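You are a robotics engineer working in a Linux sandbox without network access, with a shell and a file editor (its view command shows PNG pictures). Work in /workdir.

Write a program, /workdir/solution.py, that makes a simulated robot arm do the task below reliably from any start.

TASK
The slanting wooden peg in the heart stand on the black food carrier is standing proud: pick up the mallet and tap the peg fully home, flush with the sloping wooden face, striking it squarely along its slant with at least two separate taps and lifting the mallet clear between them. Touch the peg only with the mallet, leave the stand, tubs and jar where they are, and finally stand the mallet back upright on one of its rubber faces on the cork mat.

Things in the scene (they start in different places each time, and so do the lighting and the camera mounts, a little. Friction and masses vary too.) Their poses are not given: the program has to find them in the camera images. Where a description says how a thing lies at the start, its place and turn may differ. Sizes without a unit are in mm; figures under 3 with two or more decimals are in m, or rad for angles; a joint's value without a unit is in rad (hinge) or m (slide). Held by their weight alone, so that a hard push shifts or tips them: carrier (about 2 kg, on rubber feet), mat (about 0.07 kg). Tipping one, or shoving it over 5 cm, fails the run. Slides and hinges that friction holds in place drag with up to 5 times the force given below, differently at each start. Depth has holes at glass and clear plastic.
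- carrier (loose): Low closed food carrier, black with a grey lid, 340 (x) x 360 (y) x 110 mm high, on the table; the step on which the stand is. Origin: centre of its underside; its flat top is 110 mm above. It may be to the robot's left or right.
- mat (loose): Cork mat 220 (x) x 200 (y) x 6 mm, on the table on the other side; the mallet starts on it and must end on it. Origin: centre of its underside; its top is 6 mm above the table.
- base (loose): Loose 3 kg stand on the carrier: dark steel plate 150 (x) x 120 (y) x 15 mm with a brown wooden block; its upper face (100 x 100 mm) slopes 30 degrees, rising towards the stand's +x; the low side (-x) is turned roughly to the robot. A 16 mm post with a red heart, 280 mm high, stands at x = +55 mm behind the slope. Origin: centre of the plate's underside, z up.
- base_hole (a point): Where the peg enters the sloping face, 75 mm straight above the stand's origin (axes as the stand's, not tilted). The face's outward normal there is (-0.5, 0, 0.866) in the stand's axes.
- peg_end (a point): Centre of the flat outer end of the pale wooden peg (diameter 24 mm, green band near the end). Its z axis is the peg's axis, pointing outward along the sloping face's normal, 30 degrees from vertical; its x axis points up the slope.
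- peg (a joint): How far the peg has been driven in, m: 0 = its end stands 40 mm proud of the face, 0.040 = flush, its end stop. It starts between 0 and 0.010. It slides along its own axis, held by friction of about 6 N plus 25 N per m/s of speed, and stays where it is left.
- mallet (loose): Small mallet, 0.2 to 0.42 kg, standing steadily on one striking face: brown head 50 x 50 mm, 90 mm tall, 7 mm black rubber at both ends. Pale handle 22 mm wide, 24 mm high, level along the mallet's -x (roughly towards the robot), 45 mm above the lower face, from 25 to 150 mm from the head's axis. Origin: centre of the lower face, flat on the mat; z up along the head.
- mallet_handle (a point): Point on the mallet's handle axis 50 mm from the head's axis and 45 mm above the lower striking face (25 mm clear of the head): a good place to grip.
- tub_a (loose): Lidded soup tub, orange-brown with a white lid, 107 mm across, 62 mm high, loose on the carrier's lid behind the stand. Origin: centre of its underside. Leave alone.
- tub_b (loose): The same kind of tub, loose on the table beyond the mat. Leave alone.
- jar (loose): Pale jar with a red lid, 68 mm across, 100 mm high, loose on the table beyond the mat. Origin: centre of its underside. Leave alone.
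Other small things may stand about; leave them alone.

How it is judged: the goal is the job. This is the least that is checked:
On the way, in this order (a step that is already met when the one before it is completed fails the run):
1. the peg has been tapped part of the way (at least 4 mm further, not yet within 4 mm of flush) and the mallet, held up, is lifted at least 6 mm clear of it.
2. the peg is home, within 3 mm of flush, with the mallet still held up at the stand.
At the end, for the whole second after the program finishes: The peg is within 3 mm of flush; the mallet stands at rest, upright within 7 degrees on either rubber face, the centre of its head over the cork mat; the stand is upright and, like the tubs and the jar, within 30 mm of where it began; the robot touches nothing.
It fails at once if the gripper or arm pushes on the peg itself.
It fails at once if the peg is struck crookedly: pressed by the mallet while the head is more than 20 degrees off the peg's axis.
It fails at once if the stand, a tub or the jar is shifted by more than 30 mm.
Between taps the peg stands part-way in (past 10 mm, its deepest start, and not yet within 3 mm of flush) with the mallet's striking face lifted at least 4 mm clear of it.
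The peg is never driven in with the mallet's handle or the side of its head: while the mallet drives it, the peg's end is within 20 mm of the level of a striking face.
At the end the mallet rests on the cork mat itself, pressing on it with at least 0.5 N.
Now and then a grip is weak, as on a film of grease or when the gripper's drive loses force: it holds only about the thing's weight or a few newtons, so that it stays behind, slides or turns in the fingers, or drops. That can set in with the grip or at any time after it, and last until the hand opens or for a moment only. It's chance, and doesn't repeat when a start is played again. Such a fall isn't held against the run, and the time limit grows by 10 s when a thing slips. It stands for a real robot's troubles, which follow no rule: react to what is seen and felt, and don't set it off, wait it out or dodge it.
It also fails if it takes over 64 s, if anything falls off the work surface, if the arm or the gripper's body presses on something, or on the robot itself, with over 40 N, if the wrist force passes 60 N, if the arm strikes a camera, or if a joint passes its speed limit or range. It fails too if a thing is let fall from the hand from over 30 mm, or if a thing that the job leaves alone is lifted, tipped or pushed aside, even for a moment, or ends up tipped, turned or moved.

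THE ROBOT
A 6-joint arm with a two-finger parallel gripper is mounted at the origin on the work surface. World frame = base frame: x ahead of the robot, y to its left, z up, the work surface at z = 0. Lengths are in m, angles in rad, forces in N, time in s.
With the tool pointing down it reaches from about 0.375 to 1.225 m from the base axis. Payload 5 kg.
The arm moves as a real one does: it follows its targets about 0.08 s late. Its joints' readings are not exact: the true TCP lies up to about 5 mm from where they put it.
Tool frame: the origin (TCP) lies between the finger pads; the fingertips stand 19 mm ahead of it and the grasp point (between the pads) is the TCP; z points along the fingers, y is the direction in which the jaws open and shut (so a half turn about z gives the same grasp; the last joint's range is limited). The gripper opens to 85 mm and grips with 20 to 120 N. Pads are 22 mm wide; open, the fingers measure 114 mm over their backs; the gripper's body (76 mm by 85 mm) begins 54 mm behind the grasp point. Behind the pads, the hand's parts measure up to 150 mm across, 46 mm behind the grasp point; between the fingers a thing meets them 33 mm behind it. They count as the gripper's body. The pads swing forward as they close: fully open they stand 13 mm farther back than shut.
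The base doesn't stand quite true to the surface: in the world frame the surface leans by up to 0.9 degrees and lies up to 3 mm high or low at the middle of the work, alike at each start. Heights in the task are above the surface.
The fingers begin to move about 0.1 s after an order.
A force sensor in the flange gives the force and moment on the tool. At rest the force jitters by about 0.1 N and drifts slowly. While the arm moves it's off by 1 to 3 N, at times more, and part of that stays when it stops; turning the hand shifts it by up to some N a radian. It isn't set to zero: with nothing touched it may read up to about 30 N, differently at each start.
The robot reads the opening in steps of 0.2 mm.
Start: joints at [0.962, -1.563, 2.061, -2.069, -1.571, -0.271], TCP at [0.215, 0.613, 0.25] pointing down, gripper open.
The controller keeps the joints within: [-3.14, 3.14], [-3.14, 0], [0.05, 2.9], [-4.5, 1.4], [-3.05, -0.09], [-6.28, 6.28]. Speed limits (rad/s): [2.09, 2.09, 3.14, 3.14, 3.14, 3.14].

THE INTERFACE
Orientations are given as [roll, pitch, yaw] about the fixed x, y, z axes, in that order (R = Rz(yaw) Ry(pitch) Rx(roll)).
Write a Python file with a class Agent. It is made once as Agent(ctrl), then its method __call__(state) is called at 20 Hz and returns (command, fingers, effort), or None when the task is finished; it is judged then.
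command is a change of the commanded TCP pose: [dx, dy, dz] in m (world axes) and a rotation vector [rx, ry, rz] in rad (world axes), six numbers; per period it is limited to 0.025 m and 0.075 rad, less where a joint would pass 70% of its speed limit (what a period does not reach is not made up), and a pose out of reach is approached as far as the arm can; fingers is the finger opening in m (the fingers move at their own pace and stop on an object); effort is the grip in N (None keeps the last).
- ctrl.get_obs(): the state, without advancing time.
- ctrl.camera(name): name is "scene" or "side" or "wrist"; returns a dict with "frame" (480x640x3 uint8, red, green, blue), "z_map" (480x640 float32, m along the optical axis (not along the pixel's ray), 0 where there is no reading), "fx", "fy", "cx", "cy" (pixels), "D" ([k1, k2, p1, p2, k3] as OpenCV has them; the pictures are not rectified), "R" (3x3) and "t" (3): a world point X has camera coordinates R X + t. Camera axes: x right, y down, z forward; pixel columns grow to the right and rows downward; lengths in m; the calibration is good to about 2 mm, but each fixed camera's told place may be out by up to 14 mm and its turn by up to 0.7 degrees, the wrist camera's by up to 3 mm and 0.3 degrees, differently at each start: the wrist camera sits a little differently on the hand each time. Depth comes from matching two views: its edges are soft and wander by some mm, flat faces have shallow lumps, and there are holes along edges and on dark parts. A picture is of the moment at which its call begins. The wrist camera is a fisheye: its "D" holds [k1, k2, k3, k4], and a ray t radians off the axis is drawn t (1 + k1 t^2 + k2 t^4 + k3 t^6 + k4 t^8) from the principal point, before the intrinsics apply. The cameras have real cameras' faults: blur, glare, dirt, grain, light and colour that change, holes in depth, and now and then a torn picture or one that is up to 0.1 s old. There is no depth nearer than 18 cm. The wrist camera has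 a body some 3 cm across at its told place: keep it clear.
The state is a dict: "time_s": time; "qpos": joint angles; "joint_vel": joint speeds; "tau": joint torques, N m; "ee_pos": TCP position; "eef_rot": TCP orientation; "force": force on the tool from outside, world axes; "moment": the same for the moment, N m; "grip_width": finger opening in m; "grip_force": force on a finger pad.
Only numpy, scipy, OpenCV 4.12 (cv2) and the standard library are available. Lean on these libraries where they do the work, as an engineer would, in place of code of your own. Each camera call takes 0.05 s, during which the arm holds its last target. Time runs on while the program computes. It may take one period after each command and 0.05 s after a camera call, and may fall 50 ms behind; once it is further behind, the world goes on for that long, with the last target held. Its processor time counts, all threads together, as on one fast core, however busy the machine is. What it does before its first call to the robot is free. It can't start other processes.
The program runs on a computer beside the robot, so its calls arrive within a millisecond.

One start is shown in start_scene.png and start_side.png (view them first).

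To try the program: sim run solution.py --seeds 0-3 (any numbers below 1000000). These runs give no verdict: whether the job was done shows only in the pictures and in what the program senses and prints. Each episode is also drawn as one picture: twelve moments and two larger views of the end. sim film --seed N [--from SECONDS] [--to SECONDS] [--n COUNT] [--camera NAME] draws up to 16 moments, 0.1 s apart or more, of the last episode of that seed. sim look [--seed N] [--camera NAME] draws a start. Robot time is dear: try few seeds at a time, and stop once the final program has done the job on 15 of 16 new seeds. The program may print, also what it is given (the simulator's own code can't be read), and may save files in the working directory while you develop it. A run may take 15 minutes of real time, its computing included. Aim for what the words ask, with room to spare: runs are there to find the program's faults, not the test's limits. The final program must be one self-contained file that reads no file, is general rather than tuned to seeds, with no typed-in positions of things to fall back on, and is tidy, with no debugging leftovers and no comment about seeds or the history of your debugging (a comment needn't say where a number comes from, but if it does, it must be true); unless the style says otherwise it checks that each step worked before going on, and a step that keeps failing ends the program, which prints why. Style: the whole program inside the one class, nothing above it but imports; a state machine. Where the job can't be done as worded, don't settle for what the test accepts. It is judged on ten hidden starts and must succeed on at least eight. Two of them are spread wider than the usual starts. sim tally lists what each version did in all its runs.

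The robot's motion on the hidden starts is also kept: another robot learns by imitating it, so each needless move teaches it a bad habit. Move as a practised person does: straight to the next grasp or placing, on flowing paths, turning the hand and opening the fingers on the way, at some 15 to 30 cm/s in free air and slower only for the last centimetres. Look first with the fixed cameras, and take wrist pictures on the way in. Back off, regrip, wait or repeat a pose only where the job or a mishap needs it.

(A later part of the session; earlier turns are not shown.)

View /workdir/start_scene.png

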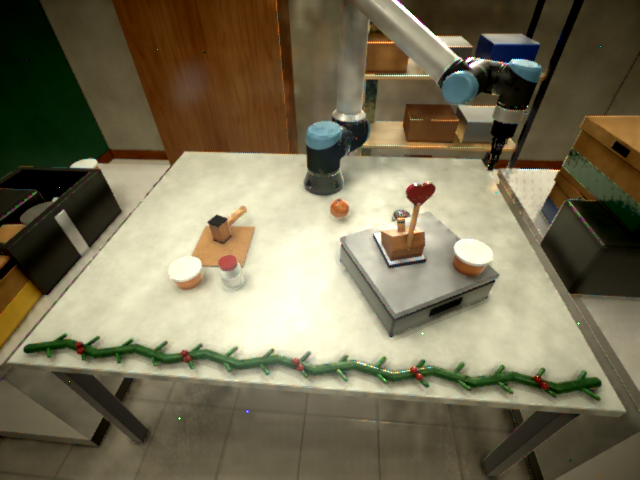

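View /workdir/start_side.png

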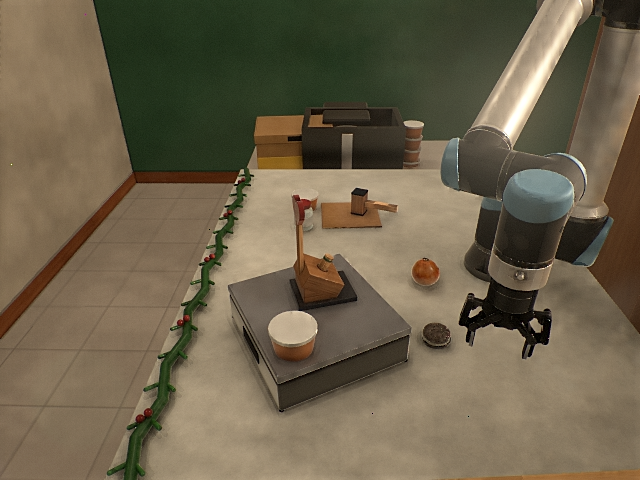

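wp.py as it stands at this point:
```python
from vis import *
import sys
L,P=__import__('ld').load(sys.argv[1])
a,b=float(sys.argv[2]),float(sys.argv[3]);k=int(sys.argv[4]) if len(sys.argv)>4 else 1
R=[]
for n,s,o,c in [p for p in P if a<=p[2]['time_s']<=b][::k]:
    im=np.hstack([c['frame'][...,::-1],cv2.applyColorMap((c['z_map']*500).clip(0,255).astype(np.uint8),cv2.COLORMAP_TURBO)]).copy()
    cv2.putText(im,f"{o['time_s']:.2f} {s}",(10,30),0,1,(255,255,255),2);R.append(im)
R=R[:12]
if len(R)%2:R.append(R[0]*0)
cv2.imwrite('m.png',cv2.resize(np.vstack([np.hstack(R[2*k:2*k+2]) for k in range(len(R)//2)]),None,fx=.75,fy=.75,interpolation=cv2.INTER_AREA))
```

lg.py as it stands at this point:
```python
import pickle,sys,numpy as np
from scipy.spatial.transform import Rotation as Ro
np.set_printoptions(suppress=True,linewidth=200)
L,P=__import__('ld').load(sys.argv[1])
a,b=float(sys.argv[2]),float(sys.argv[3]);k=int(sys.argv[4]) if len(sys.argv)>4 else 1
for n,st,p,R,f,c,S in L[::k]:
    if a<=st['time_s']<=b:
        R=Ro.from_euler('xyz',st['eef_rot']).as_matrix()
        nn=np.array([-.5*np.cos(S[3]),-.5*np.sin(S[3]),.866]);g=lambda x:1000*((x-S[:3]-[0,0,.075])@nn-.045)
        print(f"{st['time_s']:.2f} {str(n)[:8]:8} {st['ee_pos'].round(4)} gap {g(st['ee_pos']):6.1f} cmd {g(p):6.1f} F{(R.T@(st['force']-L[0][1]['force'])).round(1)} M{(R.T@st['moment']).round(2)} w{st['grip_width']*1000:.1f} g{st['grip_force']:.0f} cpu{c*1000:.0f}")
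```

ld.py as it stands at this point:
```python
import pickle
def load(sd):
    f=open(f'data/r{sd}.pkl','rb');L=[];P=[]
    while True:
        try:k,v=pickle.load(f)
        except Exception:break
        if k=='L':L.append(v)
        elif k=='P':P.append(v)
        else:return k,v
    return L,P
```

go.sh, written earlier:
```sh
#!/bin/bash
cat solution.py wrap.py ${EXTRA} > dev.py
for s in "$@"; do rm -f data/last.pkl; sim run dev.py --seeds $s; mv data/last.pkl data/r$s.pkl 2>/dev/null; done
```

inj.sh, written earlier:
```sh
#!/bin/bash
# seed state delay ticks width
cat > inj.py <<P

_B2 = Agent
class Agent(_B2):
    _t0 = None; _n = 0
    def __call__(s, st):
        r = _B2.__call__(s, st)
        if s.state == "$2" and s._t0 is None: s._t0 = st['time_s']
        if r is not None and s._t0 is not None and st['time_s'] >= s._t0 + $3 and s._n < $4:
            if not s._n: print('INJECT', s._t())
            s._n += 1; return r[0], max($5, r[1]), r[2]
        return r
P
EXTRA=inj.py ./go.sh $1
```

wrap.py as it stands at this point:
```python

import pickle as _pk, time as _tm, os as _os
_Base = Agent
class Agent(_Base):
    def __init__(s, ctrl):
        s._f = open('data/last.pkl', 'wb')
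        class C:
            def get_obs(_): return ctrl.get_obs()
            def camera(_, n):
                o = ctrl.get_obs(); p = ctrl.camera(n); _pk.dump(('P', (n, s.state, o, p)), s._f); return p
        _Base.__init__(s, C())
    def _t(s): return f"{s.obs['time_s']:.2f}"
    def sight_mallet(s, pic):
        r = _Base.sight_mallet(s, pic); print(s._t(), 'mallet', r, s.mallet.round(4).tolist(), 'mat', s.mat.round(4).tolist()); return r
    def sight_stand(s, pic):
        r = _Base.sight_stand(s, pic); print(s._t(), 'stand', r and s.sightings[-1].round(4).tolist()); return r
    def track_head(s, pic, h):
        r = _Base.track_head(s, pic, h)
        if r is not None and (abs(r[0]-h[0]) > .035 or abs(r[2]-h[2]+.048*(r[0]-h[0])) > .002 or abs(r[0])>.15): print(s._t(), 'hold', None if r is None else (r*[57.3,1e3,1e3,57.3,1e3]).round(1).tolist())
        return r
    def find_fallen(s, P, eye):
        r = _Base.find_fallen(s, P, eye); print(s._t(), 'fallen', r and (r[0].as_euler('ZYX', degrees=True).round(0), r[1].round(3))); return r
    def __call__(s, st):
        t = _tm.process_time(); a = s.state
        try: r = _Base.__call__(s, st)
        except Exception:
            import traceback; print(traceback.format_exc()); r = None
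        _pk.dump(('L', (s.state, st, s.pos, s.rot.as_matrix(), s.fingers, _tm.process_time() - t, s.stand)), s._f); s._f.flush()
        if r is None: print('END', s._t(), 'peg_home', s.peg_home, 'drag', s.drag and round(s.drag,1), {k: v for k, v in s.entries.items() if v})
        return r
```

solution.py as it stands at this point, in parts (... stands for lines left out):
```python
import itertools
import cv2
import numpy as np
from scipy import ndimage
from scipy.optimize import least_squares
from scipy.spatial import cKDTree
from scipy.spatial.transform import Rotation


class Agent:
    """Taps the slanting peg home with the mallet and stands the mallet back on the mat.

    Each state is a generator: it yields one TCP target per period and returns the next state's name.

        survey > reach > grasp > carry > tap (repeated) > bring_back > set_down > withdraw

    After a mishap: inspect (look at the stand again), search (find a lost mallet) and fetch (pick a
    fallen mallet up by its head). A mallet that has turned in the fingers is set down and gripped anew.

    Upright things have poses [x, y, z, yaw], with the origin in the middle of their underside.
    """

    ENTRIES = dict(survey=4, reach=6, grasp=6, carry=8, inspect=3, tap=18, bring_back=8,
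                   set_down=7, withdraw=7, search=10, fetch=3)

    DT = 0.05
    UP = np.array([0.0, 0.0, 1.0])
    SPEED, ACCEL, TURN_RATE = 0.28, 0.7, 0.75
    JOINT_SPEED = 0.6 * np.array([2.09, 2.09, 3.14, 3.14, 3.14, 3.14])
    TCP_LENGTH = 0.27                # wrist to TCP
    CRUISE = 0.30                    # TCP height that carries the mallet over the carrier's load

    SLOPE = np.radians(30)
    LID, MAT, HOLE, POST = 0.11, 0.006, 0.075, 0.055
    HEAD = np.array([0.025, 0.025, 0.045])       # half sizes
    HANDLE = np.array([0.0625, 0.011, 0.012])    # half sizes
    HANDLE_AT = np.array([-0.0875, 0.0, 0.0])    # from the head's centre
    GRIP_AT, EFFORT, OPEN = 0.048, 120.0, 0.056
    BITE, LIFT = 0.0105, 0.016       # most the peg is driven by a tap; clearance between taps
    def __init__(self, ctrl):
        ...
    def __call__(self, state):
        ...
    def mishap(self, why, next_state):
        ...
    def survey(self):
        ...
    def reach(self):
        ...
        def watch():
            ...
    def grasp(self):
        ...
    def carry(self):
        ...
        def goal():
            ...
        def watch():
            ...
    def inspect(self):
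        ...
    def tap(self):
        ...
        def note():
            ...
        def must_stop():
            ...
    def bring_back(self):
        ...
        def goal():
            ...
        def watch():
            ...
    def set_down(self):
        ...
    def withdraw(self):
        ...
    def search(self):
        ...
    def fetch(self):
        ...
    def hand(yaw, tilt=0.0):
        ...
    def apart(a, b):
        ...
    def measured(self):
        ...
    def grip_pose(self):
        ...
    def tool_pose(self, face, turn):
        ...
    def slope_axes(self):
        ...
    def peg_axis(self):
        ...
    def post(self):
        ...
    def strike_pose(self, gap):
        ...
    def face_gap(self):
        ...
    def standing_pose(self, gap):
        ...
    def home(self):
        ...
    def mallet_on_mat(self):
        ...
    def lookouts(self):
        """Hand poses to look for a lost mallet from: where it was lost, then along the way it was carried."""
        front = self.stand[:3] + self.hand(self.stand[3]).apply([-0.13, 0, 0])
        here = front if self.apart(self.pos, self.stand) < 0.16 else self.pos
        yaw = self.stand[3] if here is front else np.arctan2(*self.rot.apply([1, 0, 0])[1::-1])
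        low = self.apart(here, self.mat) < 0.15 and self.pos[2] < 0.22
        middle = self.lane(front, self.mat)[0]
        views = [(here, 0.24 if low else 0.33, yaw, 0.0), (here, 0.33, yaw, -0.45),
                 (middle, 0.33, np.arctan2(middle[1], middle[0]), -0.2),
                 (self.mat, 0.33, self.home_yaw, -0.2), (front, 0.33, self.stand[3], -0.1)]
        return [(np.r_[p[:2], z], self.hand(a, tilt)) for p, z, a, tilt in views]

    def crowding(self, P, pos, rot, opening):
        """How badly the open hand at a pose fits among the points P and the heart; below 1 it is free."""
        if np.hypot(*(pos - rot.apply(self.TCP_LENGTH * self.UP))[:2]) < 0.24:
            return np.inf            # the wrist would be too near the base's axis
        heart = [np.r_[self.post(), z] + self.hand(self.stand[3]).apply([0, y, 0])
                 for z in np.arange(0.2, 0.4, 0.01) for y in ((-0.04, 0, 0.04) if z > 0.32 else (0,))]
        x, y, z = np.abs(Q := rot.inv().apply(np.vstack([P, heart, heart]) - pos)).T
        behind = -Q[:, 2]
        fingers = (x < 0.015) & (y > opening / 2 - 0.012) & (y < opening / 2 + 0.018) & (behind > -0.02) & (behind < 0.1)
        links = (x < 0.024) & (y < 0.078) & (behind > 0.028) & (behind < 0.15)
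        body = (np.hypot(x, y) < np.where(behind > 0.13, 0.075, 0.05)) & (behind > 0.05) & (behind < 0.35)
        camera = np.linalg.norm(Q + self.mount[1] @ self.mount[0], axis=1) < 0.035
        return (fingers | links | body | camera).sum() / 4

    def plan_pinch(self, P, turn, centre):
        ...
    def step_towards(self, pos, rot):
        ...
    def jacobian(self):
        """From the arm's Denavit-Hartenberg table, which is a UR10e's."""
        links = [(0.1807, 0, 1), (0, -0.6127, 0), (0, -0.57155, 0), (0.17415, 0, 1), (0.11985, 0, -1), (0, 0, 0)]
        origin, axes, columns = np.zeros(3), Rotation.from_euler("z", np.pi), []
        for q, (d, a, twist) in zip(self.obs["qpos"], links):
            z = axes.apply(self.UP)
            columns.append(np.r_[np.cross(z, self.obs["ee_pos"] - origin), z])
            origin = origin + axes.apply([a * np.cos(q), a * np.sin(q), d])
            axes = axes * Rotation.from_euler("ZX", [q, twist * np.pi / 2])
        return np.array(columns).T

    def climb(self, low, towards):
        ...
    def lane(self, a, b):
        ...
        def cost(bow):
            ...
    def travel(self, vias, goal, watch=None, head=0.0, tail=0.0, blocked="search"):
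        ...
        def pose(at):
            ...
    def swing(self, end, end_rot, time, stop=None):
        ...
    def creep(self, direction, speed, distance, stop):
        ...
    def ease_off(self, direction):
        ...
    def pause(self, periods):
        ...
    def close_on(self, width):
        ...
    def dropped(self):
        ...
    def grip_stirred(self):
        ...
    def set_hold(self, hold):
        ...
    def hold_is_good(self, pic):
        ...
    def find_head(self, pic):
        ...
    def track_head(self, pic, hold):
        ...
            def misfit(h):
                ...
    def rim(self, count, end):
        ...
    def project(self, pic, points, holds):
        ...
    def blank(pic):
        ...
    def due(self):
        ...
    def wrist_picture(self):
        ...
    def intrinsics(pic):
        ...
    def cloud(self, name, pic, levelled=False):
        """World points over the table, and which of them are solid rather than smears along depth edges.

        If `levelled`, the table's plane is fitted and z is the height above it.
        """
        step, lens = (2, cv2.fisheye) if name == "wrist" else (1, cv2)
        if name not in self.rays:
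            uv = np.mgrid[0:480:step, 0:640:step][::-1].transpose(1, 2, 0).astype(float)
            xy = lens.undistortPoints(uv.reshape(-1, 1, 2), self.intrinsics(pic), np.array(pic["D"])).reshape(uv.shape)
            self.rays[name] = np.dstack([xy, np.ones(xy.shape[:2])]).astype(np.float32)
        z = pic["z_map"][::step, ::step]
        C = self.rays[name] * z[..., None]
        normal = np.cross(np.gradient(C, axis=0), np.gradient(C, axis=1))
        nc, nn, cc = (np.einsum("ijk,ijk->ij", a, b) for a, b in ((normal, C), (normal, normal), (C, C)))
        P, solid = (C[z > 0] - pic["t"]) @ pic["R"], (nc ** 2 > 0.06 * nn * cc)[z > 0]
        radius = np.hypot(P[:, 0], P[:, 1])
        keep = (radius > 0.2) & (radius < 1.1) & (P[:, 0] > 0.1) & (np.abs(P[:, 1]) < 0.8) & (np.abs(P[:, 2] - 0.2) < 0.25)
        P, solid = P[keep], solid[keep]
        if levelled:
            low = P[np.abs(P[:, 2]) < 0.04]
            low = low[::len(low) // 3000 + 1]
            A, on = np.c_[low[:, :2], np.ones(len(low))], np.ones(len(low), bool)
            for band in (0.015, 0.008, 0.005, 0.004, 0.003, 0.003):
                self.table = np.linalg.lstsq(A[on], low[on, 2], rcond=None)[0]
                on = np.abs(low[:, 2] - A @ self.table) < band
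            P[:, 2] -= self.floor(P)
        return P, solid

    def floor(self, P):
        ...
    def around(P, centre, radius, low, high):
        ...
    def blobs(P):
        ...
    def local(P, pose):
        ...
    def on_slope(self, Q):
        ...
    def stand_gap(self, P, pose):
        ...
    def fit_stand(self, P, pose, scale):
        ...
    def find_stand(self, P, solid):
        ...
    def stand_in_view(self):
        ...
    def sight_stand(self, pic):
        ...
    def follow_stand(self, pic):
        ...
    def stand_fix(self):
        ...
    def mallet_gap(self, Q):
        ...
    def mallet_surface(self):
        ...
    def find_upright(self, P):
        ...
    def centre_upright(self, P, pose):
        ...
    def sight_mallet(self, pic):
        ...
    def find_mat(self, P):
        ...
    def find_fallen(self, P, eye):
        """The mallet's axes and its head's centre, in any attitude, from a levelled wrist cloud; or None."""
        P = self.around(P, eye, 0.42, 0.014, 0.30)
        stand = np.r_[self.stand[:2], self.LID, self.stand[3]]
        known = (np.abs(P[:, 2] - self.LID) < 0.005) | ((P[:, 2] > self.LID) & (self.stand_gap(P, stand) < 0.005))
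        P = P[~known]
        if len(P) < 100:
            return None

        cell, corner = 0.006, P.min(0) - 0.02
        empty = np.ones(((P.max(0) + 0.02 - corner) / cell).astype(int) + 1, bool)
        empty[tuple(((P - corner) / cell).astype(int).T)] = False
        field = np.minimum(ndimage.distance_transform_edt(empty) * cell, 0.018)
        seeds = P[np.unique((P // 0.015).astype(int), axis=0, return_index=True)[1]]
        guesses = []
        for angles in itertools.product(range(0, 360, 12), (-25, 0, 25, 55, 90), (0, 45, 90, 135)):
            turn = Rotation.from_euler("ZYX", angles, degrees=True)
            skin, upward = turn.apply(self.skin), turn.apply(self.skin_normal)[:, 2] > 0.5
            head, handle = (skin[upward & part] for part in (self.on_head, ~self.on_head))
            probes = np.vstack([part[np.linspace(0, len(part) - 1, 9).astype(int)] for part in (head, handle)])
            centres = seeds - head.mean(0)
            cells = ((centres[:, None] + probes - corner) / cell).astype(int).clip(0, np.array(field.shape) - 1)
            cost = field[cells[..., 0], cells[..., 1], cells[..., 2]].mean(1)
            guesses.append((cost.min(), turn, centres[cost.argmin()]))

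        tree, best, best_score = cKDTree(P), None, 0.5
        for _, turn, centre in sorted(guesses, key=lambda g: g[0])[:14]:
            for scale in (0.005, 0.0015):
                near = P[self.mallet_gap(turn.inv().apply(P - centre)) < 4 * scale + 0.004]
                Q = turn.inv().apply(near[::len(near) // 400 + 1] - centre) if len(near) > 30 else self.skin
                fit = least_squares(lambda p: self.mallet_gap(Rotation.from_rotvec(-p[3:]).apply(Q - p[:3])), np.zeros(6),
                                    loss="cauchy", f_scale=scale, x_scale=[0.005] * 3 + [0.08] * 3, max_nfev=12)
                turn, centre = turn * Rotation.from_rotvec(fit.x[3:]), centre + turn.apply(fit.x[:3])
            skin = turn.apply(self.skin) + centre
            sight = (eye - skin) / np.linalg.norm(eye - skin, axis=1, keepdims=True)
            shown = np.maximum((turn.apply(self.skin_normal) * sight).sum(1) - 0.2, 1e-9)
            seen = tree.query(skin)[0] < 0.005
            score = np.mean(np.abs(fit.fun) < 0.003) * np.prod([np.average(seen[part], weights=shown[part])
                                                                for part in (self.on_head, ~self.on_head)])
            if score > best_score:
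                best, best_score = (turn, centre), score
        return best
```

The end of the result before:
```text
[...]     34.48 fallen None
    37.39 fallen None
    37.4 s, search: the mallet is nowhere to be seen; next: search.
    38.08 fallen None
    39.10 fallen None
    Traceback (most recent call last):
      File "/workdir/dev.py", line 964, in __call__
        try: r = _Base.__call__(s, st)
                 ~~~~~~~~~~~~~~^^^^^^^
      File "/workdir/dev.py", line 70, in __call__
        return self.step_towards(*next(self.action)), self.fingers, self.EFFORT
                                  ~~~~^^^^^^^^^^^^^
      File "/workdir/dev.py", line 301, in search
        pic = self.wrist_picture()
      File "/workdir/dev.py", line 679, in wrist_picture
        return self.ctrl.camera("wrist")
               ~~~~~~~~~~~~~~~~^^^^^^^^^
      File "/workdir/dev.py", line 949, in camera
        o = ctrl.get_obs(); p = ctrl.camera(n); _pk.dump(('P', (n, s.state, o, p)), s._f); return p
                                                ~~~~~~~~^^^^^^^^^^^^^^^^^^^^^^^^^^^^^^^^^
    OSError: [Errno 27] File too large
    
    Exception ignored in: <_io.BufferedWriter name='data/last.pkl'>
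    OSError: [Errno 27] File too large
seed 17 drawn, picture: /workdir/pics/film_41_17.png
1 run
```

```bash
cd /workdir; python3 wp.py 17 12 20.3; python3 lg.py 13 17.4 20.3 | cut -c1-130; python3 lg.py 15 5.1 6.3 | cut -c1-140
```

View /workdir/m.png

```text
17.40 carry    [ 0.4921 -0.1845  0.2499] gap   59.0 cmd   47.7 F[-1.2 -2.7  4.5] M[ 0.03 -1.56  0.58] w20.4 g117 cpu0
17.45 carry    [ 0.4947 -0.1842  0.2453] gap   53.6 cmd   44.3 F[-2.5 -2.4  3.6] M[ 0.03 -1.56  0.59] w20.4 g117 cpu1
17.50 carry    [ 0.497  -0.184   0.2414] gap   49.1 cmd   41.8 F[-1.8 -2.4  3.9] M[ 0.02 -1.56  0.58] w20.4 g117 cpu0
17.55 carry    [ 0.4988 -0.1838  0.2382] gap   45.4 cmd   40.6 F[-1.3 -2.5  3.6] M[ 0.02 -1.57  0.58] w20.4 g117 cpu0
17.60 tap      [ 0.5002 -0.1836  0.2357] gap   44.2 cmd   40.9 F[-1.4 -2.7  4.4] M[ 0.02 -1.57  0.58] w20.4 g117 cpu20
17.70 tap      [ 0.5014 -0.1835  0.2337] gap   41.9 cmd   37.1 F[-1.3 -2.8  3.1] M[ 0.03 -1.55  0.59] w20.4 g117 cpu0
17.75 tap      [ 0.502  -0.1835  0.2329] gap   40.9 cmd   31.6 F[-1.1 -1.8  1.5] M[ 0.04 -1.53  0.58] w20.4 g117 cpu1
17.80 tap      [ 0.5036 -0.1835  0.2306] gap   38.1 cmd   25.5 F[-1.6 -1.6  1.9] M[ 0.02 -1.52  0.58] w20.4 g117 cpu0
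17.85 tap      [ 0.5059 -0.1833  0.2267] gap   33.5 cmd   20.1 F[-2.7 -2.3  0.6] M[ 0.03 -1.55  0.59] w20.4 g117 cpu1
17.90 tap      [ 0.5087 -0.183   0.2217] gap   27.9 cmd   16.3 F[-1.7 -2.5  2.4] M[ 0.03 -1.56  0.59] w20.4 g117 cpu0
17.95 tap      [ 0.5113 -0.1827  0.2168] gap   22.3 cmd   14.9 F[ -8.2  -3.1 -10.9] M[ 0.36 -2.56  0.51] w20.4 g119 cpu0
18.00 tap      [ 0.5135 -0.1826  0.2134] gap   18.2 cmd   16.1 F[-3.3 -4.6 -9.2] M[ 0.73 -1.51  0.49] w20.4 g119 cpu0
18.05 tap      [ 0.5146 -0.1825  0.2114] gap   15.9 cmd   19.4 F[-2.  -3.4 -7.6] M[ 0.49 -1.3   0.54] w20.4 g119 cpu0
18.10 tap      [ 0.5145 -0.1825  0.2115] gap   16.1 cmd   23.9 F[ 0.9 -2.6  2.5] M[-0.  -1.   0.6] w20.4 g118 cpu1
18.15 tap      [ 0.5132 -0.1824  0.2131] gap   18.2 cmd   28.4 F[-1.1 -2.7  4.6] M[ 0.04 -1.6   0.58] w20.4 g117 cpu1
18.20 tap      [ 0.5113 -0.1825  0.2163] gap   21.9 cmd   31.7 F[-1.8 -1.9  4. ] M[ 0.03 -1.55  0.58] w20.4 g117 cpu0
18.25 tap      [ 0.5092 -0.1828  0.2201] gap   26.2 cmd   32.9 F[-1.3 -2.6  3.2] M[ 0.02 -1.52  0.59] w20.4 g117 cpu0
18.30 tap      [ 0.5075 -0.183   0.2234] gap   30.2 cmd   31.8 F[-1.2 -3.   2.5] M[ 0.03 -1.51  0.59] w20.4 g117 cpu25
18.40 tap      [ 0.5063 -0.1833  0.2259] gap   32.9 cmd   28.2 F[-1.5 -3.   2.4] M[ 0.02 -1.52  0.59] w20.4 g117 cpu0
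18.45 tap      [ 0.5068 -0.1832  0.2251] gap   32.0 cmd   22.8 F[-1.2 -3.3  2.2] M[ 0.04 -1.54  0.58] w20.4 g117 cpu0
18.50 tap      [ 0.5082 -0.1831  0.2228] gap   29.3 cmd   16.9 F[-1.3 -2.1  2.8] M[ 0.03 -1.51  0.58] w20.4 g117 cpu1
18.55 tap      [ 0.5104 -0.1829  0.2189] gap   24.8 cmd   11.6 F[-1.4 -2.7  3.1] M[ 0.03 -1.54  0.59] w20.4 g117 cpu0
18.60 tap      [ 0.5131 -0.1826  0.2141] gap   19.3 cmd    7.9 F[-1.8 -2.1  4.4] M[ 0.02 -1.56  0.59] w20.4 g117 cpu0
18.65 tap      [ 0.5157 -0.1824  0.2093] gap   13.9 cmd    6.6 F[-3.2 -3.1 -9. ] M[ 0.51 -1.71  0.54] w20.4 g119 cpu0
18.70 tap      [ 0.5179 -0.1822  0.2059] gap    9.8 cmd    7.8 F[-3.1 -4.7 -7.7] M[ 0.76 -1.54  0.49] w20.4 g119 cpu0
18.75 tap      [ 0.5189 -0.1821  0.204 ] gap    7.6 cmd   11.1 F[-1.8 -3.9 -7.2] M[ 0.49 -1.21  0.53] w20.4 g119 cpu0
18.80 tap      [ 0.5188 -0.1821  0.2041] gap    7.8 cmd   15.6 F[ 1.  -2.   1.8] M[ 0.01 -0.97  0.59] w20.4 g118 cpu0
18.85 tap      [ 0.5175 -0.182   0.2057] gap    9.9 cmd   20.1 F[-1.4 -2.   4.7] M[ 0.05 -1.6   0.58] w20.4 g117 cpu0
18.90 tap      [ 0.5155 -0.1821  0.2089] gap   13.6 cmd   23.4 F[-1.  -2.2  3.2] M[ 0.03 -1.55  0.59] w20.4 g117 cpu0
18.95 tap      [ 0.5135 -0.1824  0.2127] gap   17.9 cmd   24.6 F[-1.1 -2.3  3.8] M[ 0.03 -1.53  0.58] w20.4 g117 cpu0
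19.00 tap      [ 0.5118 -0.1826  0.216 ] gap   21.6 cmd   23.4 F[-1.1 -2.1  2.4] M[ 0.03 -1.51  0.58] w20.4 g117 cpu24
19.10 tap      [ 0.5106 -0.1828  0.2185] gap   24.4 cmd   20.0 F[-1.  -2.4  2.6] M[ 0.03 -1.51  0.58] w20.4 g117 cpu1
19.15 tap      [ 0.511  -0.1828  0.2177] gap   23.5 cmd   15.0 F[-1.7 -3.2  2.4] M[ 0.02 -1.54  0.59] w20.4 g117 cpu0
19.20 tap      [ 0.5123 -0.1827  0.2156] gap   21.0 cmd    9.6 F[-0.4 -3.   1.7] M[ 0.03 -1.53  0.58] w20.4 g117 cpu0
19.25 tap      [ 0.5144 -0.1825  0.212 ] gap   16.8 cmd    4.6 F[-1.3 -2.9  1.5] M[ 0.03 -1.54  0.59] w20.4 g117 cpu0
19.30 tap      [ 0.5168 -0.1822  0.2075] gap   11.7 cmd    1.2 F[ 0.2 -2.7  0.8] M[ 0.02 -1.56  0.59] w20.4 g117 cpu1
19.35 tap      [ 0.5192 -0.182   0.2031] gap    6.7 cmd   -0.0 F[ -6.4  -3.5 -10.9] M[ 0.42 -2.78  0.52] w20.4 g119 cpu0
19.40 tap      [ 0.5212 -0.1819  0.1999] gap    2.9 cmd   -0.7 F[-2.9 -5.5 -8.7] M[ 0.73 -1.53  0.5 ] w20.4 g119 cpu0
19.45 tap      [ 0.5223 -0.1817  0.198 ] gap    0.8 cmd   -1.4 F[-3.6 -4.5 -8.8] M[ 0.65 -1.66  0.51] w20.4 g119 cpu0
19.50 tap      [ 0.5229 -0.1817  0.1971] gap   -0.4 cmd   -2.1 F[-3.8 -4.5 -8.7] M[ 0.69 -1.81  0.5 ] w20.4 g119 cpu0
19.55 tap      [ 0.5233 -0.1817  0.1964] gap   -1.1 cmd   -0.8 F[ -7.   -4.8 -16.3] M[ 0.83 -2.43  0.5 ] w20.4 g120 cpu0
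19.60 bring_ba [ 0.5237 -0.1818  0.1964] gap   -1.4 cmd    0.9 F[ -0.8  -5.6 -12.8] M[ 1.09 -0.93  0.52] w20.4 g120 cpu0
19.65 bring_ba [ 0.5234 -0.1818  0.1968] gap   -0.9 cmd    4.4 F[-0.2 -2.6  1.4] M[ 0.01 -1.27  0.61] w20.4 g117 cpu0
19.70 bring_ba [ 0.5224 -0.1816  0.1976] gap    0.4 cmd    9.6 F[-1.6 -2.3  4.7] M[ 0.03 -1.61  0.59] w20.4 g117 cpu1
19.75 bring_ba [ 0.5208 -0.1817  0.1999] gap    3.1 cmd   16.6 F[-1.6 -3.1  4.3] M[ 0.03 -1.57  0.59] w20.4 g117 cpu1
19.80 bring_ba [ 0.5185 -0.1818  0.2037] gap    7.6 cmd   25.4 F[-1.2 -2.1  4.7] M[ 0.02 -1.56  0.58] w20.4 g117 cpu1
19.85 bring_ba [ 0.5154 -0.1821  0.2091] gap   13.8 cmd   35.8 F[-1.6 -3.1  4.6] M[ 0.02 -1.56  0.59] w20.4 g117 cpu0
19.90 bring_ba [ 0.5114 -0.1826  0.2161] gap   21.9 cmd   48.1 F[-1.5 -2.5  5.3] M[ 0.02 -1.56  0.58] w20.4 g117 cpu0
19.95 bring_ba [ 0.5065 -0.1831  0.2246] gap   31.7 cmd   62.0 F[-1.5 -4.7  5.5] M[ 0.03 -1.54  0.6 ] w20.4 g117 cpu0
20.00 bring_ba [ 0.5008 -0.1837  0.2346] gap   43.2 cmd   76.0 F[ 0.5 -3.9  5.3] M[ 0.02 -1.54  0.6 ] w20.4 g117 cpu0
20.05 bring_ba [ 0.4943 -0.1842  0.246 ] gap   56.4 cmd   89.6 F[-1.4 -3.8  2.7] M[-0.05 -1.55  0.59] w20.4 g117 cpu0
20.10 bring_ba [ 0.4875 -0.1842  0.2581] gap   70.2 cmd  102.1 F[-3.1 -0.7  2.8] M[-0.18 -1.55  0.58] w20.4 g117 cpu0
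20.15 bring_ba [ 0.4807 -0.1825  0.2702] gap   84.0 cmd  111.5 F[-4.6  0.  -0.7] M[-0.31 -1.56  0.6 ] w20.4 g117 cpu0
20.20 bring_ba [ 0.4743 -0.1781  0.2816] gap   96.8 cmd  115.9 F[-1.5  1.3 -0.1] M[-0.43 -1.54  0.6 ] w20.4 g117 cpu0
20.25 bring_ba [ 0.4692 -0.1701  0.2911] gap  107.2 cmd  116.1 F[-1.5 -1.  -0.3] M[-0.38 -1.5   0.6 ] w20.4 g117 cpu0
20.30 bring_ba [ 0.4659 -0.1588  0.2973] gap  113.7 cmd  115.4 F[-3.  -1.4 -0.9] M[-0.19 -1.47  0.59] w20.4 g118 cpu0
5.10 grasp    [ 0.4556 -0.3028  0.0483] gap -307.9 cmd -307.9 F[ -0.7  -0.9 -10.3] M[ 1.04 -0.16 -0.17] w21.0 g76 cpu1
5.15 carry    [ 0.4557 -0.3029  0.0485] gap -307.8 cmd -306.4 F[-1.  -0.1 -9. ] M[ 0.93 -0.31 -0.06] w20.4 g116 cpu1
5.20 carry    [ 0.4557 -0.3028  0.0486] gap -307.6 cmd -303.4 F[ 3.1  2.3 -0.1] M[0.2  0.58 0.08] w20.4 g117 cpu0
5.25 carry    [ 0.4555 -0.3026  0.0495] gap -306.7 cmd -298.8 F[1.2 2.7 3.9] M[ 0.17 -0.03  0.08] w20.4 g117 cpu0
5.30 carry    [ 0.4554 -0.3024  0.0521] gap -304.3 cmd -292.8 F[1.6 2.5 1. ] M[0.15 0.1  0.08] w23.9 g0 cpu19
5.40 carry    [ 0.4557 -0.3028  0.0589] gap -298.7 cmd -285.2 F[1.5 3.2 1.2] M[0.12 0.1  0.08] w24.0 g0 cpu0
5.45 carry    [ 0.4554 -0.3025  0.0634] gap -294.6 cmd -276.1 F[0.8 2.1 1.5] M[0.18 0.09 0.08] w24.0 g0 cpu1
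5.50 carry    [ 0.4553 -0.3024  0.071 ] gap -288.0 cmd -265.6 F[1.  2.3 1.1] M[0.15 0.11 0.08] w24.0 g0 cpu0
5.55 carry    [ 0.4554 -0.3025  0.0807] gap -279.6 cmd -258.7 F[1.3 2.1 1.4] M[0.15 0.11 0.07] w24.0 g0 cpu77
5.65 carry    [ 0.456  -0.3031  0.0971] gap -265.8 cmd -255.7 F[1.6 2.5 1.3] M[0.09 0.11 0.08] w24.0 g0 cpu0
5.70 bring_ba [ 0.4557 -0.3028  0.1023] gap -261.1 cmd -254.2 F[ 1.1  2.7 -0.8] M[0.18 0.1  0.08] w24.0 g0 cpu73
5.80 bring_ba [ 0.4559 -0.3028  0.1086] gap -255.7 cmd -251.2 F[ 1.   2.6 -0.1] M[0.13 0.12 0.07] w24.0 g0 cpu1
5.85 bring_ba [ 0.4557 -0.3026  0.11  ] gap -254.4 cmd -246.7 F[0.1 2.9 1.9] M[0.17 0.11 0.07] w24.0 g0 cpu0
5.90 bring_ba [ 0.4555 -0.3024  0.1126] gap -252.0 cmd -240.7 F[1.1 2.3 1.9] M[0.16 0.09 0.08] w24.0 g0 cpu0
5.95 bring_ba [ 0.4554 -0.3023  0.1169] gap -248.2 cmd -238.4 F[0.6 2.7 2.6] M[0.16 0.1  0.08] w18.1 g0 cpu115
6.10 bring_ba [ 0.4558 -0.3027  0.1262] gap -240.4 cmd -238.4 F[0.8 2.4 1.1] M[0.14 0.12 0.07] w0.2 g0 cpu0
6.15 search   [ 0.4556 -0.3025  0.1275] gap -239.2 cmd -238.4 F[ 1.3  2.2 -1. ] M[0.17 0.1  0.08] w0.0 g0 cpu0
6.20 search   [ 0.4556 -0.3026  0.1283] gap -238.5 cmd -238.4 F[ 0.9  2.2 -0.8] M[0.14 0.12 0.07] w0.0 g0 cpu1
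6.25 search   [ 0.4556 -0.3026  0.1285] gap -238.3 cmd -238.4 F[ 1.4  2.3 -0.4] M[0.15 0.12 0.06] w0.0 g0 cpu0
6.30 search   [ 0.4556 -0.3026  0.1285] gap -238.3 cmd -236.8 F[ 1.   2.2 -0.4] M[0.16 0.11 0.06] w5.9 g0 cpu2
```

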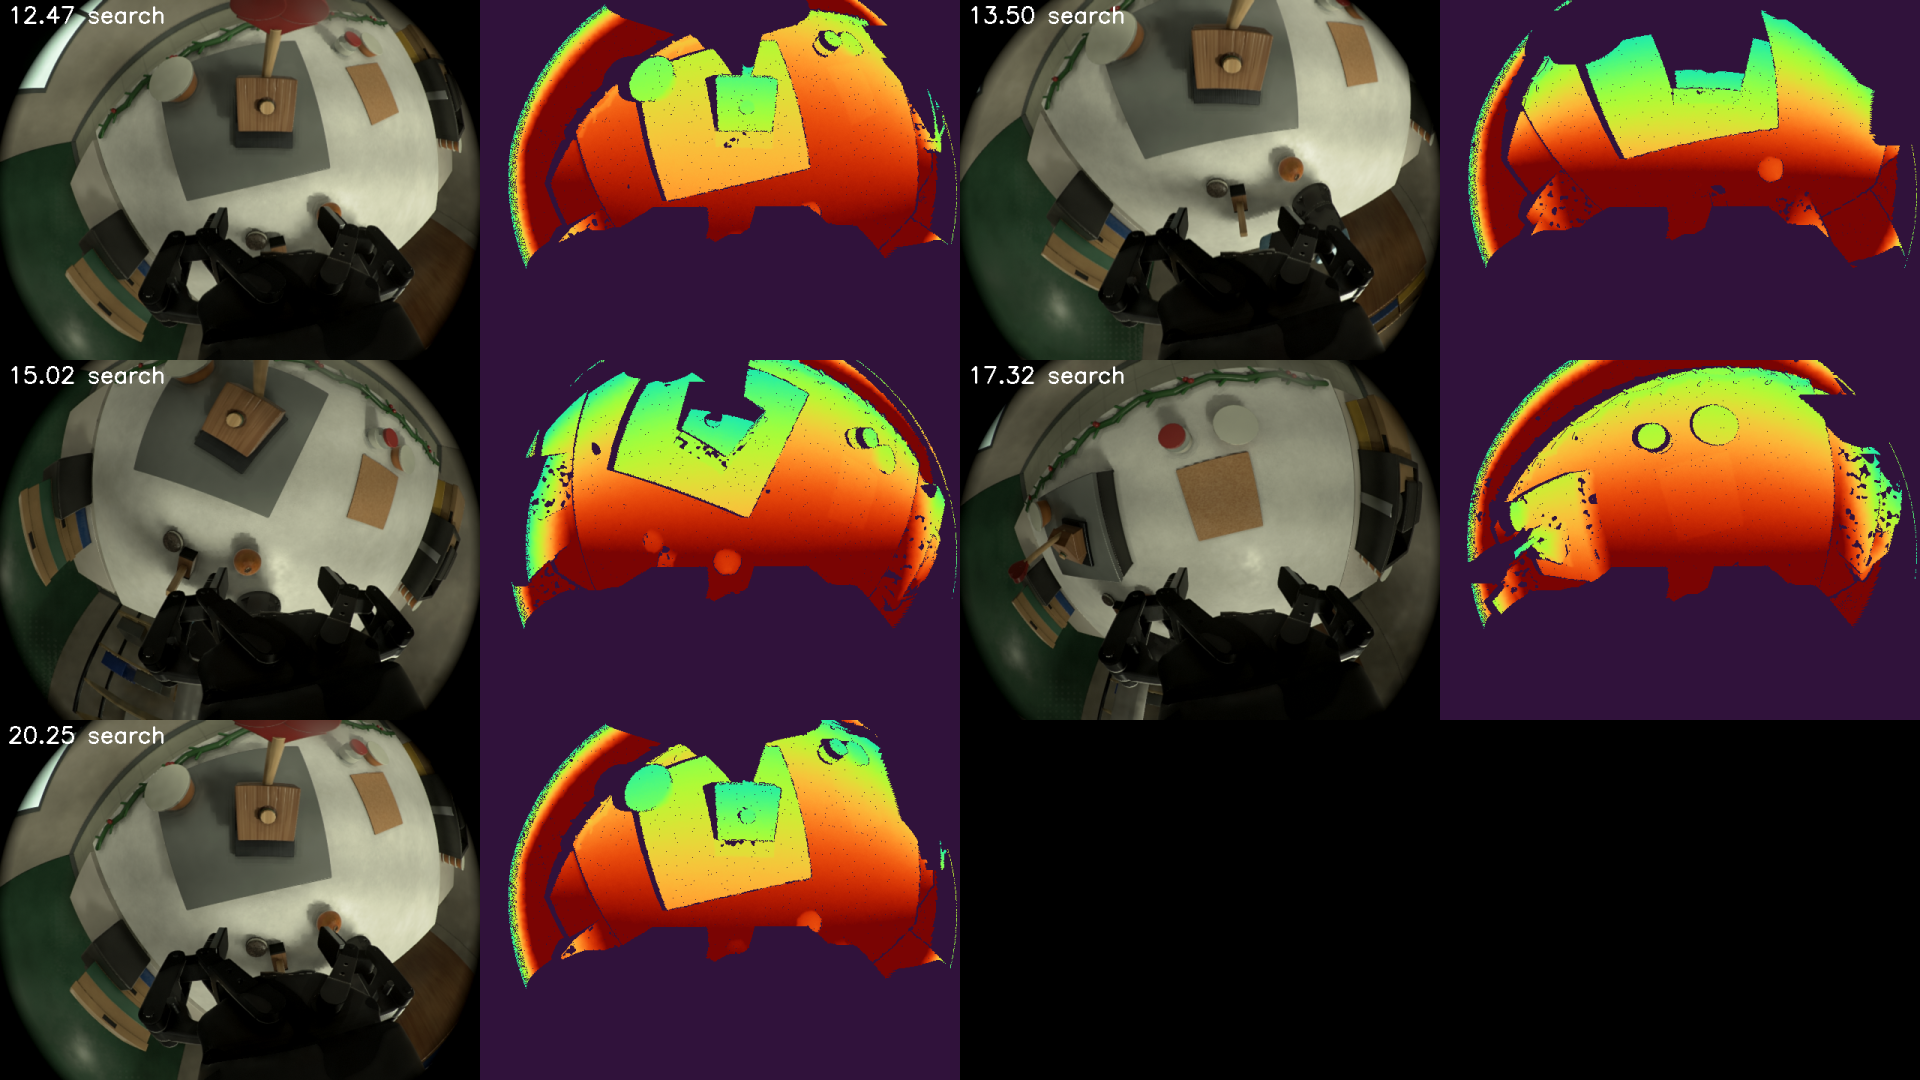

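```bash
cd /workdir; python3 - <<'E'
s=open('solution.py').read()
def rep(a,b):
    global s
    assert s.count(a)==1,(s.count(a),a)
    s=s.replace(a,b)
rep('''        radius = np.hypot(P[:, 0], P[:, 1])
        keep = (radius > 0.2) & (radius < 1.1) & (P[:, 0] > 0.1) & (np.abs(P[:, 1]) < 0.8) & (np.abs(P[:, 2] - 0.2) < 0.25)
''','''        radius = np.hypot(P[:, 0], P[:, 1])
        keep = (radius > 0.13) & (radius < 1.1) & (np.abs(P[:, 1]) < 0.8) & (np.abs(P[:, 2] - 0.2) < 0.25)
        keep &= P[:, 0] > (-0.1 if name == "wrist" else 0.2)
''')
rep('''        if np.hypot(*(pos - rot.apply(self.TCP_LENGTH * self.UP))[:2]) < 0.24:
            return np.inf            # the wrist would be too near the base's axis
''','''        wrist = pos - rot.apply(self.TCP_LENGTH * self.UP)
        ahead = np.sqrt(max(0.0, wrist[:2] @ wrist[:2] - self.LINKS[3][0] ** 2)) - self.LINKS[4][0]
        if ahead < 0.07 or np.hypot(ahead, wrist[2] - self.LINKS[0][0]) < 0.23 or np.hypot(*pos[:2]) < 0.22:
            return np.inf            # the arm would have to fold up on itself
''')
rep('''        """From the arm's Denavit-Hartenberg table, which is a UR10e's."""
        links = [(0.1807, 0, 1), (0, -0.6127, 0), (0, -0.57155, 0), (0.17415, 0, 1), (0.11985, 0, -1), (0, 0, 0)]
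''','')
rep('self.obs["qpos"], links)','self.obs["qpos"], self.LINKS)')
rep('''    TCP_LENGTH = 0.27 ''','''    # The arm's Denavit-Hartenberg table up to the wrist, a UR10e's: d, a, twist in quarter turns.
    LINKS = [(0.1807, 0, 1), (0, -0.6127, 0), (0, -0.57155, 0), (0.17415, 0, 1), (0.11985, 0, -1), (0, 0, 0)]
    TCP_LENGTH = 0.27 ''')
rep("self.around(P, eye, 0.42,","self.around(P, eye, 0.5,")
rep("search=10","search=6")
open('solution.py','w').write(s)
E
cat > t7.py <<'E'
import ld,time,sys,numpy as np
from solution import *
L,P=ld.load(17);a=Agent(None);a.stand=L[-1][6];a.mat=np.array([.5446,-.29,.0038])
n,s,ob,c=[p for p in P if p[0]=='wrist'][0];a.mount=(c['R']@Rotation.from_euler('xyz',ob['eef_rot']).as_matrix(),c['R']@ob['ee_pos']+c['t'])
for n,s,ob,c in [p for p in P if p[1]=='search'][:10]:
    Q,_=a.cloud(n,c,True);t=time.time();f=a.find_fallen(Q,-c['t']@c['R']);print(ob['time_s'],f and (f[0].as_euler('ZYX',degrees=True).round(),f[1].round(3)),time.time()-t)
    if f:
        a.rot=Rotation.from_euler('xyz',ob['eef_rot']);Q=Q[a.mallet_gap(f[0].inv().apply(Q-f[1]))>.008];t=time.time();p=a.plan_pinch(Q,*f);print(p and (p[0],p[1].apply([0,0,1]),p[3]),time.time()-t)
E
OMP_NUM_THREADS=1 python3 t7.py
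```

```text
12.4667 None 0.4444284439086914
13.5 None 0.3169410228729248
15.0167 None 0.3775210380554199
17.3167 None 0.4783802032470703
20.25 None 0.4445984363555908
20.9917 None 0.4279348850250244
22.0083 None 0.3398010730743408
23.5583 None 0.36463379859924316
25.9333 None 0.47006702423095703
28.8833 None 0.48374056816101074
```

```bash
cd /workdir; cat > t8.py <<'E'
import ld,time,sys,numpy as np,vis
import solution
src=open('solution.py').read().replace("            if score > best_score:","            print('   ',round(_,4),turn.as_euler('ZYX',degrees=True).round(),centre.round(3),np.mean(np.abs(fit.fun) < 0.003).round(2),[np.average(seen[part], weights=shown[part]).round(2) for part in (self.on_head, ~self.on_head)])\n            if score > best_score:")
exec(src)
L,P=ld.load(17);a=Agent(None);a.stand=L[-1][6];R=[]
for n,s,ob,c in [p for p in P if p[1]=='search'][1:3]:
    Q,_=a.cloud(n,c,True);print(ob['time_s']);f=a.find_fallen(Q,-c['t']@c['R'])
    R.append(np.hstack(vis.top(c,True,-.05,.4,0,.45,.001)))
cv2.imwrite('m.png',cv2.dilate(np.vstack(R),np.ones((2,2))))
E
OMP_NUM_THREADS=1 python3 t8.py
```

View /workdir/m.png

```text
13.5
    0.0063 [-119.   -3.   88.] [0.218 0.267 0.025] 0.66 [np.float64(0.32), np.float64(0.44)]
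    0.0069 [-155.    7.  -24.] [0.194 0.291 0.013] 0.49 [np.float64(0.29), np.float64(0.35)]
    0.0069 [54. 36. 22.] [ 0.239  0.329 -0.002] 0.5 [np.float64(0.41), np.float64(0.25)]
    0.007 [63. 30. 82.] [0.236 0.34  0.006] 0.48 [np.float64(0.29), np.float64(0.18)]
    0.0073 [-125.   -3.   88.] [0.215 0.267 0.025] 0.67 [np.float64(0.28), np.float64(0.4)]
    0.0073 [-139.   11.   -7.] [0.205 0.279 0.008] 0.44 [np.float64(0.19), np.float64(0.23)]
    0.0073 [-120.   -3.   88.] [0.217 0.267 0.025] 0.66 [np.float64(0.32), np.float64(0.43)]
    0.0073 [54. 36. 20.] [ 0.239  0.328 -0.002] 0.5 [np.float64(0.39), np.float64(0.24)]
    0.0075 [-145.   12.  -12.] [0.199 0.285 0.009] 0.5 [np.float64(0.2), np.float64(0.29)]
    0.0077 [63. 29. 84.] [0.236 0.34  0.006] 0.48 [np.float64(0.34), np.float64(0.21)]
    0.0078 [55. 36. 21.] [ 0.239  0.328 -0.002] 0.5 [np.float64(0.4), np.float64(0.16)]
    0.0079 [-118.   11.   -4.] [0.198 0.285 0.008] 0.57 [np.float64(0.29), np.float64(0.2)]
    0.0081 [70. 22. 94.] [0.233 0.339 0.01 ] 0.51 [np.float64(0.33), np.float64(0.26)]
    0.0081 [44. 36. 17.] [ 0.238  0.329 -0.002] 0.5 [np.float64(0.47), np.float64(0.27)]
15.0167
    0.0068 [58. 38. -1.] [ 0.246  0.323 -0.004] 0.5 [np.float64(0.31), np.float64(0.21)]
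    0.007 [71. 23. 91.] [0.235 0.338 0.008] 0.55 [np.float64(0.38), np.float64(0.34)]
    0.007 [-146.   12.   -5.] [0.204 0.283 0.005] 0.58 [np.float64(0.36), np.float64(0.31)]
    0.0071 [58. 38. -1.] [ 0.246  0.322 -0.004] 0.49 [np.float64(0.32), np.float64(0.21)]
    0.0074 [89.  8. 93.] [0.234 0.333 0.008] 0.71 [np.float64(0.46), np.float64(0.09)]
    0.0075 [-145.   13.   -3.] [0.204 0.282 0.005] 0.56 [np.float64(0.31), np.float64(0.34)]
    0.0076 [58. 38. -0.] [ 0.246  0.323 -0.004] 0.49 [np.float64(0.31), np.float64(0.24)]
    0.0077 [71. 23. 91.] [0.235 0.338 0.008] 0.55 [np.float64(0.38), np.float64(0.34)]
    0.0078 [81. -3.  4.] [ 0.725 -0.222  0.055] 0.71 [np.float64(0.46), np.float64(0.16)]
    0.0079 [80. -3.  4.] [ 0.725 -0.222  0.055] 0.71 [np.float64(0.46), np.float64(0.18)]
    0.0079 [-127.   -2.   88.] [0.212 0.265 0.024] 0.6 [np.float64(0.35), np.float64(0.33)]
    0.0079 [-124.   12.   -4.] [0.202 0.282 0.005] 0.64 [np.float64(0.48), np.float64(0.34)]
    0.008 [58. 38. -1.] [ 0.246  0.322 -0.004] 0.49 [np.float64(0.32), np.float64(0.21)]
    0.008 [80. -3.  4.] [ 0.725 -0.222  0.055] 0.73 [np.float64(0.46), np.float64(0.16)]
```

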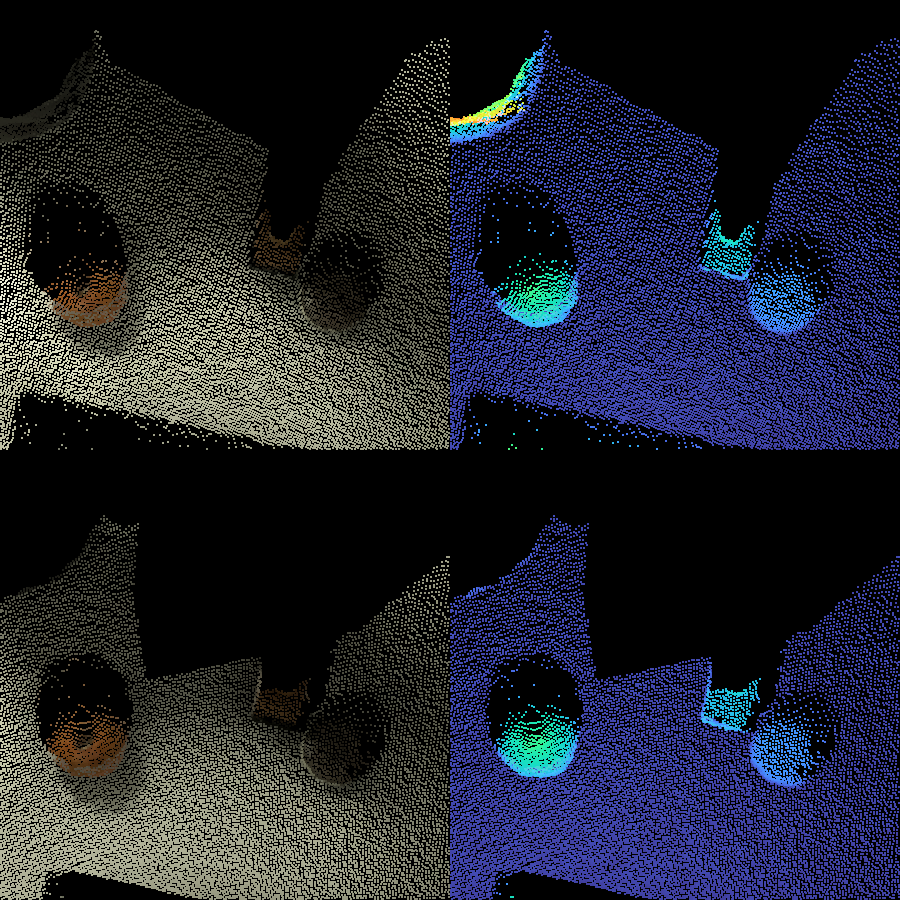

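```bash
cd /workdir; python3 - <<'E'
s=open('solution.py').read()
def rep(a,b):
    global s
    assert s.count(a)==1,(s.count(a),a)
    s=s.replace(a,b)
rep('''(here, 0.33, yaw, -0.45),
                 (middle, 0.33, np.arctan2(middle[1], middle[0]), -0.2),
                 (self.mat, 0.33, self.home_yaw, -0.2), (front, 0.33, self.stand[3], -0.1)]''','''(here, 0.38, yaw, -0.7),
                 (middle, 0.36, np.arctan2(middle[1], middle[0]), -0.5),
                 (self.mat, 0.33, self.home_yaw, -0.2), (front, 0.36, self.stand[3], -0.3)]''')
open('solution.py','w').write(s)
s=open('wrap.py').read()
s=s.replace("_pk.dump(('P', (n, s.state, o, p)), s._f); return p","(s._f.tell() < 5e7 and _pk.dump(('P', (n, s.state, o, p)), s._f)); return p")
open('wrap.py','w').write(s)
E
cat > inj2.py <<'E'

_B2 = Agent
class Agent(_B2):
    def sight_stand(s, pic):
        return False if s.entries['inspect'] == 0 else _B2.sight_stand(s, pic)
    def tap(s):
        if s.entries['tap'] == 4:
            print('FAKE HOME'); s.proud, s.peg_home, s.peg_seen = 0.0, True, False
            yield s.pos, s.rot
            return 'bring_back'
        return (yield from _B2.tap(s))
E
./inj.sh 17 tap 1.1 12 0.03; EXTRA=inj2.py ./go.sh 18; ./inj.sh 16 carry 0.8 5 0.02205
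```

```text
seed 17: stopped at 41.24 s: the force at the wrist passed 60 N (41.24 s, 4.48 s of it while the program computed)
  peaks (forces smoothed over 0.04 s; joint_speed as a share of its limit): {'wrist_N': 61.33, 'joint_speed': 0.45}
  printed:
    3.40 mallet True [0.5315, -0.3107, 0.0035, -0.352] mat [0.5496, -0.2955, 0.0037]
    3.65 mallet True [0.5323, -0.3108, 0.0038, -0.3468] mat [0.5446, -0.2905, 0.0039]
    6.50 stand [0.5841, 0.1615, 0.1081, -0.4454, 0.0322]
    6.75 stand [0.584, 0.1611, 0.1084, -0.4485, 0.0317]
    INJECT 9.55
    9.85 hold [-2.2, 41.8, 14.2, 0.3, -2.5]
    9.8 s, tap: the mallet has turned in the fingers; next: bring_back.
    10.3 s, bring_back: the mallet has swung in the fingers; next: bring_back.
    10.7 s, bring_back: the mallet is gone from the fingers; next: search.
    12.50 fallen None
    16.12 fallen (array([138.,  89., 151.]), array([0.189, 0.281, 0.025]))
    16.1 s, search: there is no room to grip the mallet; next: search.
    17.60 fallen None
    21.21 fallen None
    22.72 fallen (array([-138.,   89.,   52.]), array([0.192, 0.283, 0.025]))
    22.7 s, search: there is no room to grip the mallet; next: search.
    23.98 fallen None
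    27.62 fallen None
    28.28 fallen (array([-115.,   89.,   77.]), array([0.192, 0.283, 0.025]))
    28.3 s, search: there is no room to grip the mallet; next: search.
    29.52 fallen None
    33.12 fallen None
    33.82 fallen (array([-124.,   89.,   68.]), array([0.192, 0.283, 0.025]))
    33.8 s, search: there is no room to grip the mallet; next: search.
    35.03 fallen None
    38.63 fallen (array([-110.,   89.,   79.]), array([0.191, 0.281, 0.025]))
seed 17 drawn, picture: /workdir/pics/film_42_17.png
1 run
seed 18: ran (22.35 s)
  peaks (forces smoothed over 0.04 s; joint_speed as a share of its limit): {'wrist_N': 16.81, 'joint_speed': 0.53}
  printed:
    2.05 mallet True [0.5261, 0.2807, 0.0045, -0.8843] mat [0.5143, 0.3221, 0.0047]
    2.30 mallet True [0.5263, 0.2812, 0.0046, -0.8838] mat [0.5193, 0.3271, 0.0046]
    6.8 s, carry: the wrist camera has not seen the peg; next: inspect.
    8.25 stand [0.5198, -0.2076, 0.1078, -0.1966, 0.0352]
    8.50 stand [0.52, -0.2076, 0.1079, -0.1937, 0.0352]
    FAKE HOME
    13.10 stand [0.5183, -0.2085, 0.1058, -0.2091, 0.0094]
    13.35 stand [0.5169, -0.2089, 0.106, -0.1923, 0.0085]
    13.3 s, bring_back: the peg still stands proud; next: carry.
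    17.10 stand [0.5197, -0.2093, 0.1059, -0.1972, 0.0014]
    21.00 mallet True [0.5373, 0.305, 0.005, -0.872] mat [0.5143, 0.3321, 0.0053]
    END 21.00 peg_home True drag 11.4 {'survey': 1, 'reach': 1, 'grasp': 1, 'carry': 3, 'inspect': 1, 'tap': 5, 'bring_back': 2, 'set_down': 1, 'withdraw': 1}
seed 18 drawn, picture: /workdir/pics/film_43_18.png
1 run
seed 16: ran (24.25 s)
  peaks (forces smoothed over 0.04 s; joint_speed as a share of its limit): {'wrist_N': 16.59, 'joint_speed': 0.65}
  printed:
    1.75 mallet True [0.5952, 0.2892, 0.0035, 0.7792] mat [0.5889, 0.2896, 0.0037]
    2.00 mallet True [0.595, 0.2902, 0.0035, 0.787] mat [0.5939, 0.2946, 0.0035]
    INJECT 4.35
    4.80 hold [56.7, 51.1, 13.3, -0.2, 0.8]
    4.8 s, carry: the mallet has turned in the fingers; next: bring_back.
    6.60 hold [57.2, 49.7, 12.0, 0.3, 0.2]
    9.75 mallet True [0.6133, 0.3105, 0.0038, 0.7124] mat [0.5889, 0.2896, 0.0042]
    10.00 mallet True [0.6135, 0.3104, 0.004, 0.7071] mat [0.5939, 0.2946, 0.0042]
    13.25 stand [0.4939, -0.3783, 0.1061, -0.352, 0.033]
    13.50 stand [0.4947, -0.3777, 0.1059, -0.3494, 0.0344]
    18.70 stand [0.4994, -0.3785, 0.1061, -0.3561, 0.0006]
    22.90 mallet True [0.6183, 0.3163, 0.004, 0.7232] mat [0.5889, 0.2896, 0.0042]
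    END 22.90 peg_home True drag 12.0 {'survey': 1, 'reach': 2, 'grasp': 2, 'carry': 2, 'tap': 4, 'bring_back': 2, 'set_down': 2, 'withdraw': 2}
seed 16 drawn, picture: /workdir/pics/film_44_16.png
1 run
```

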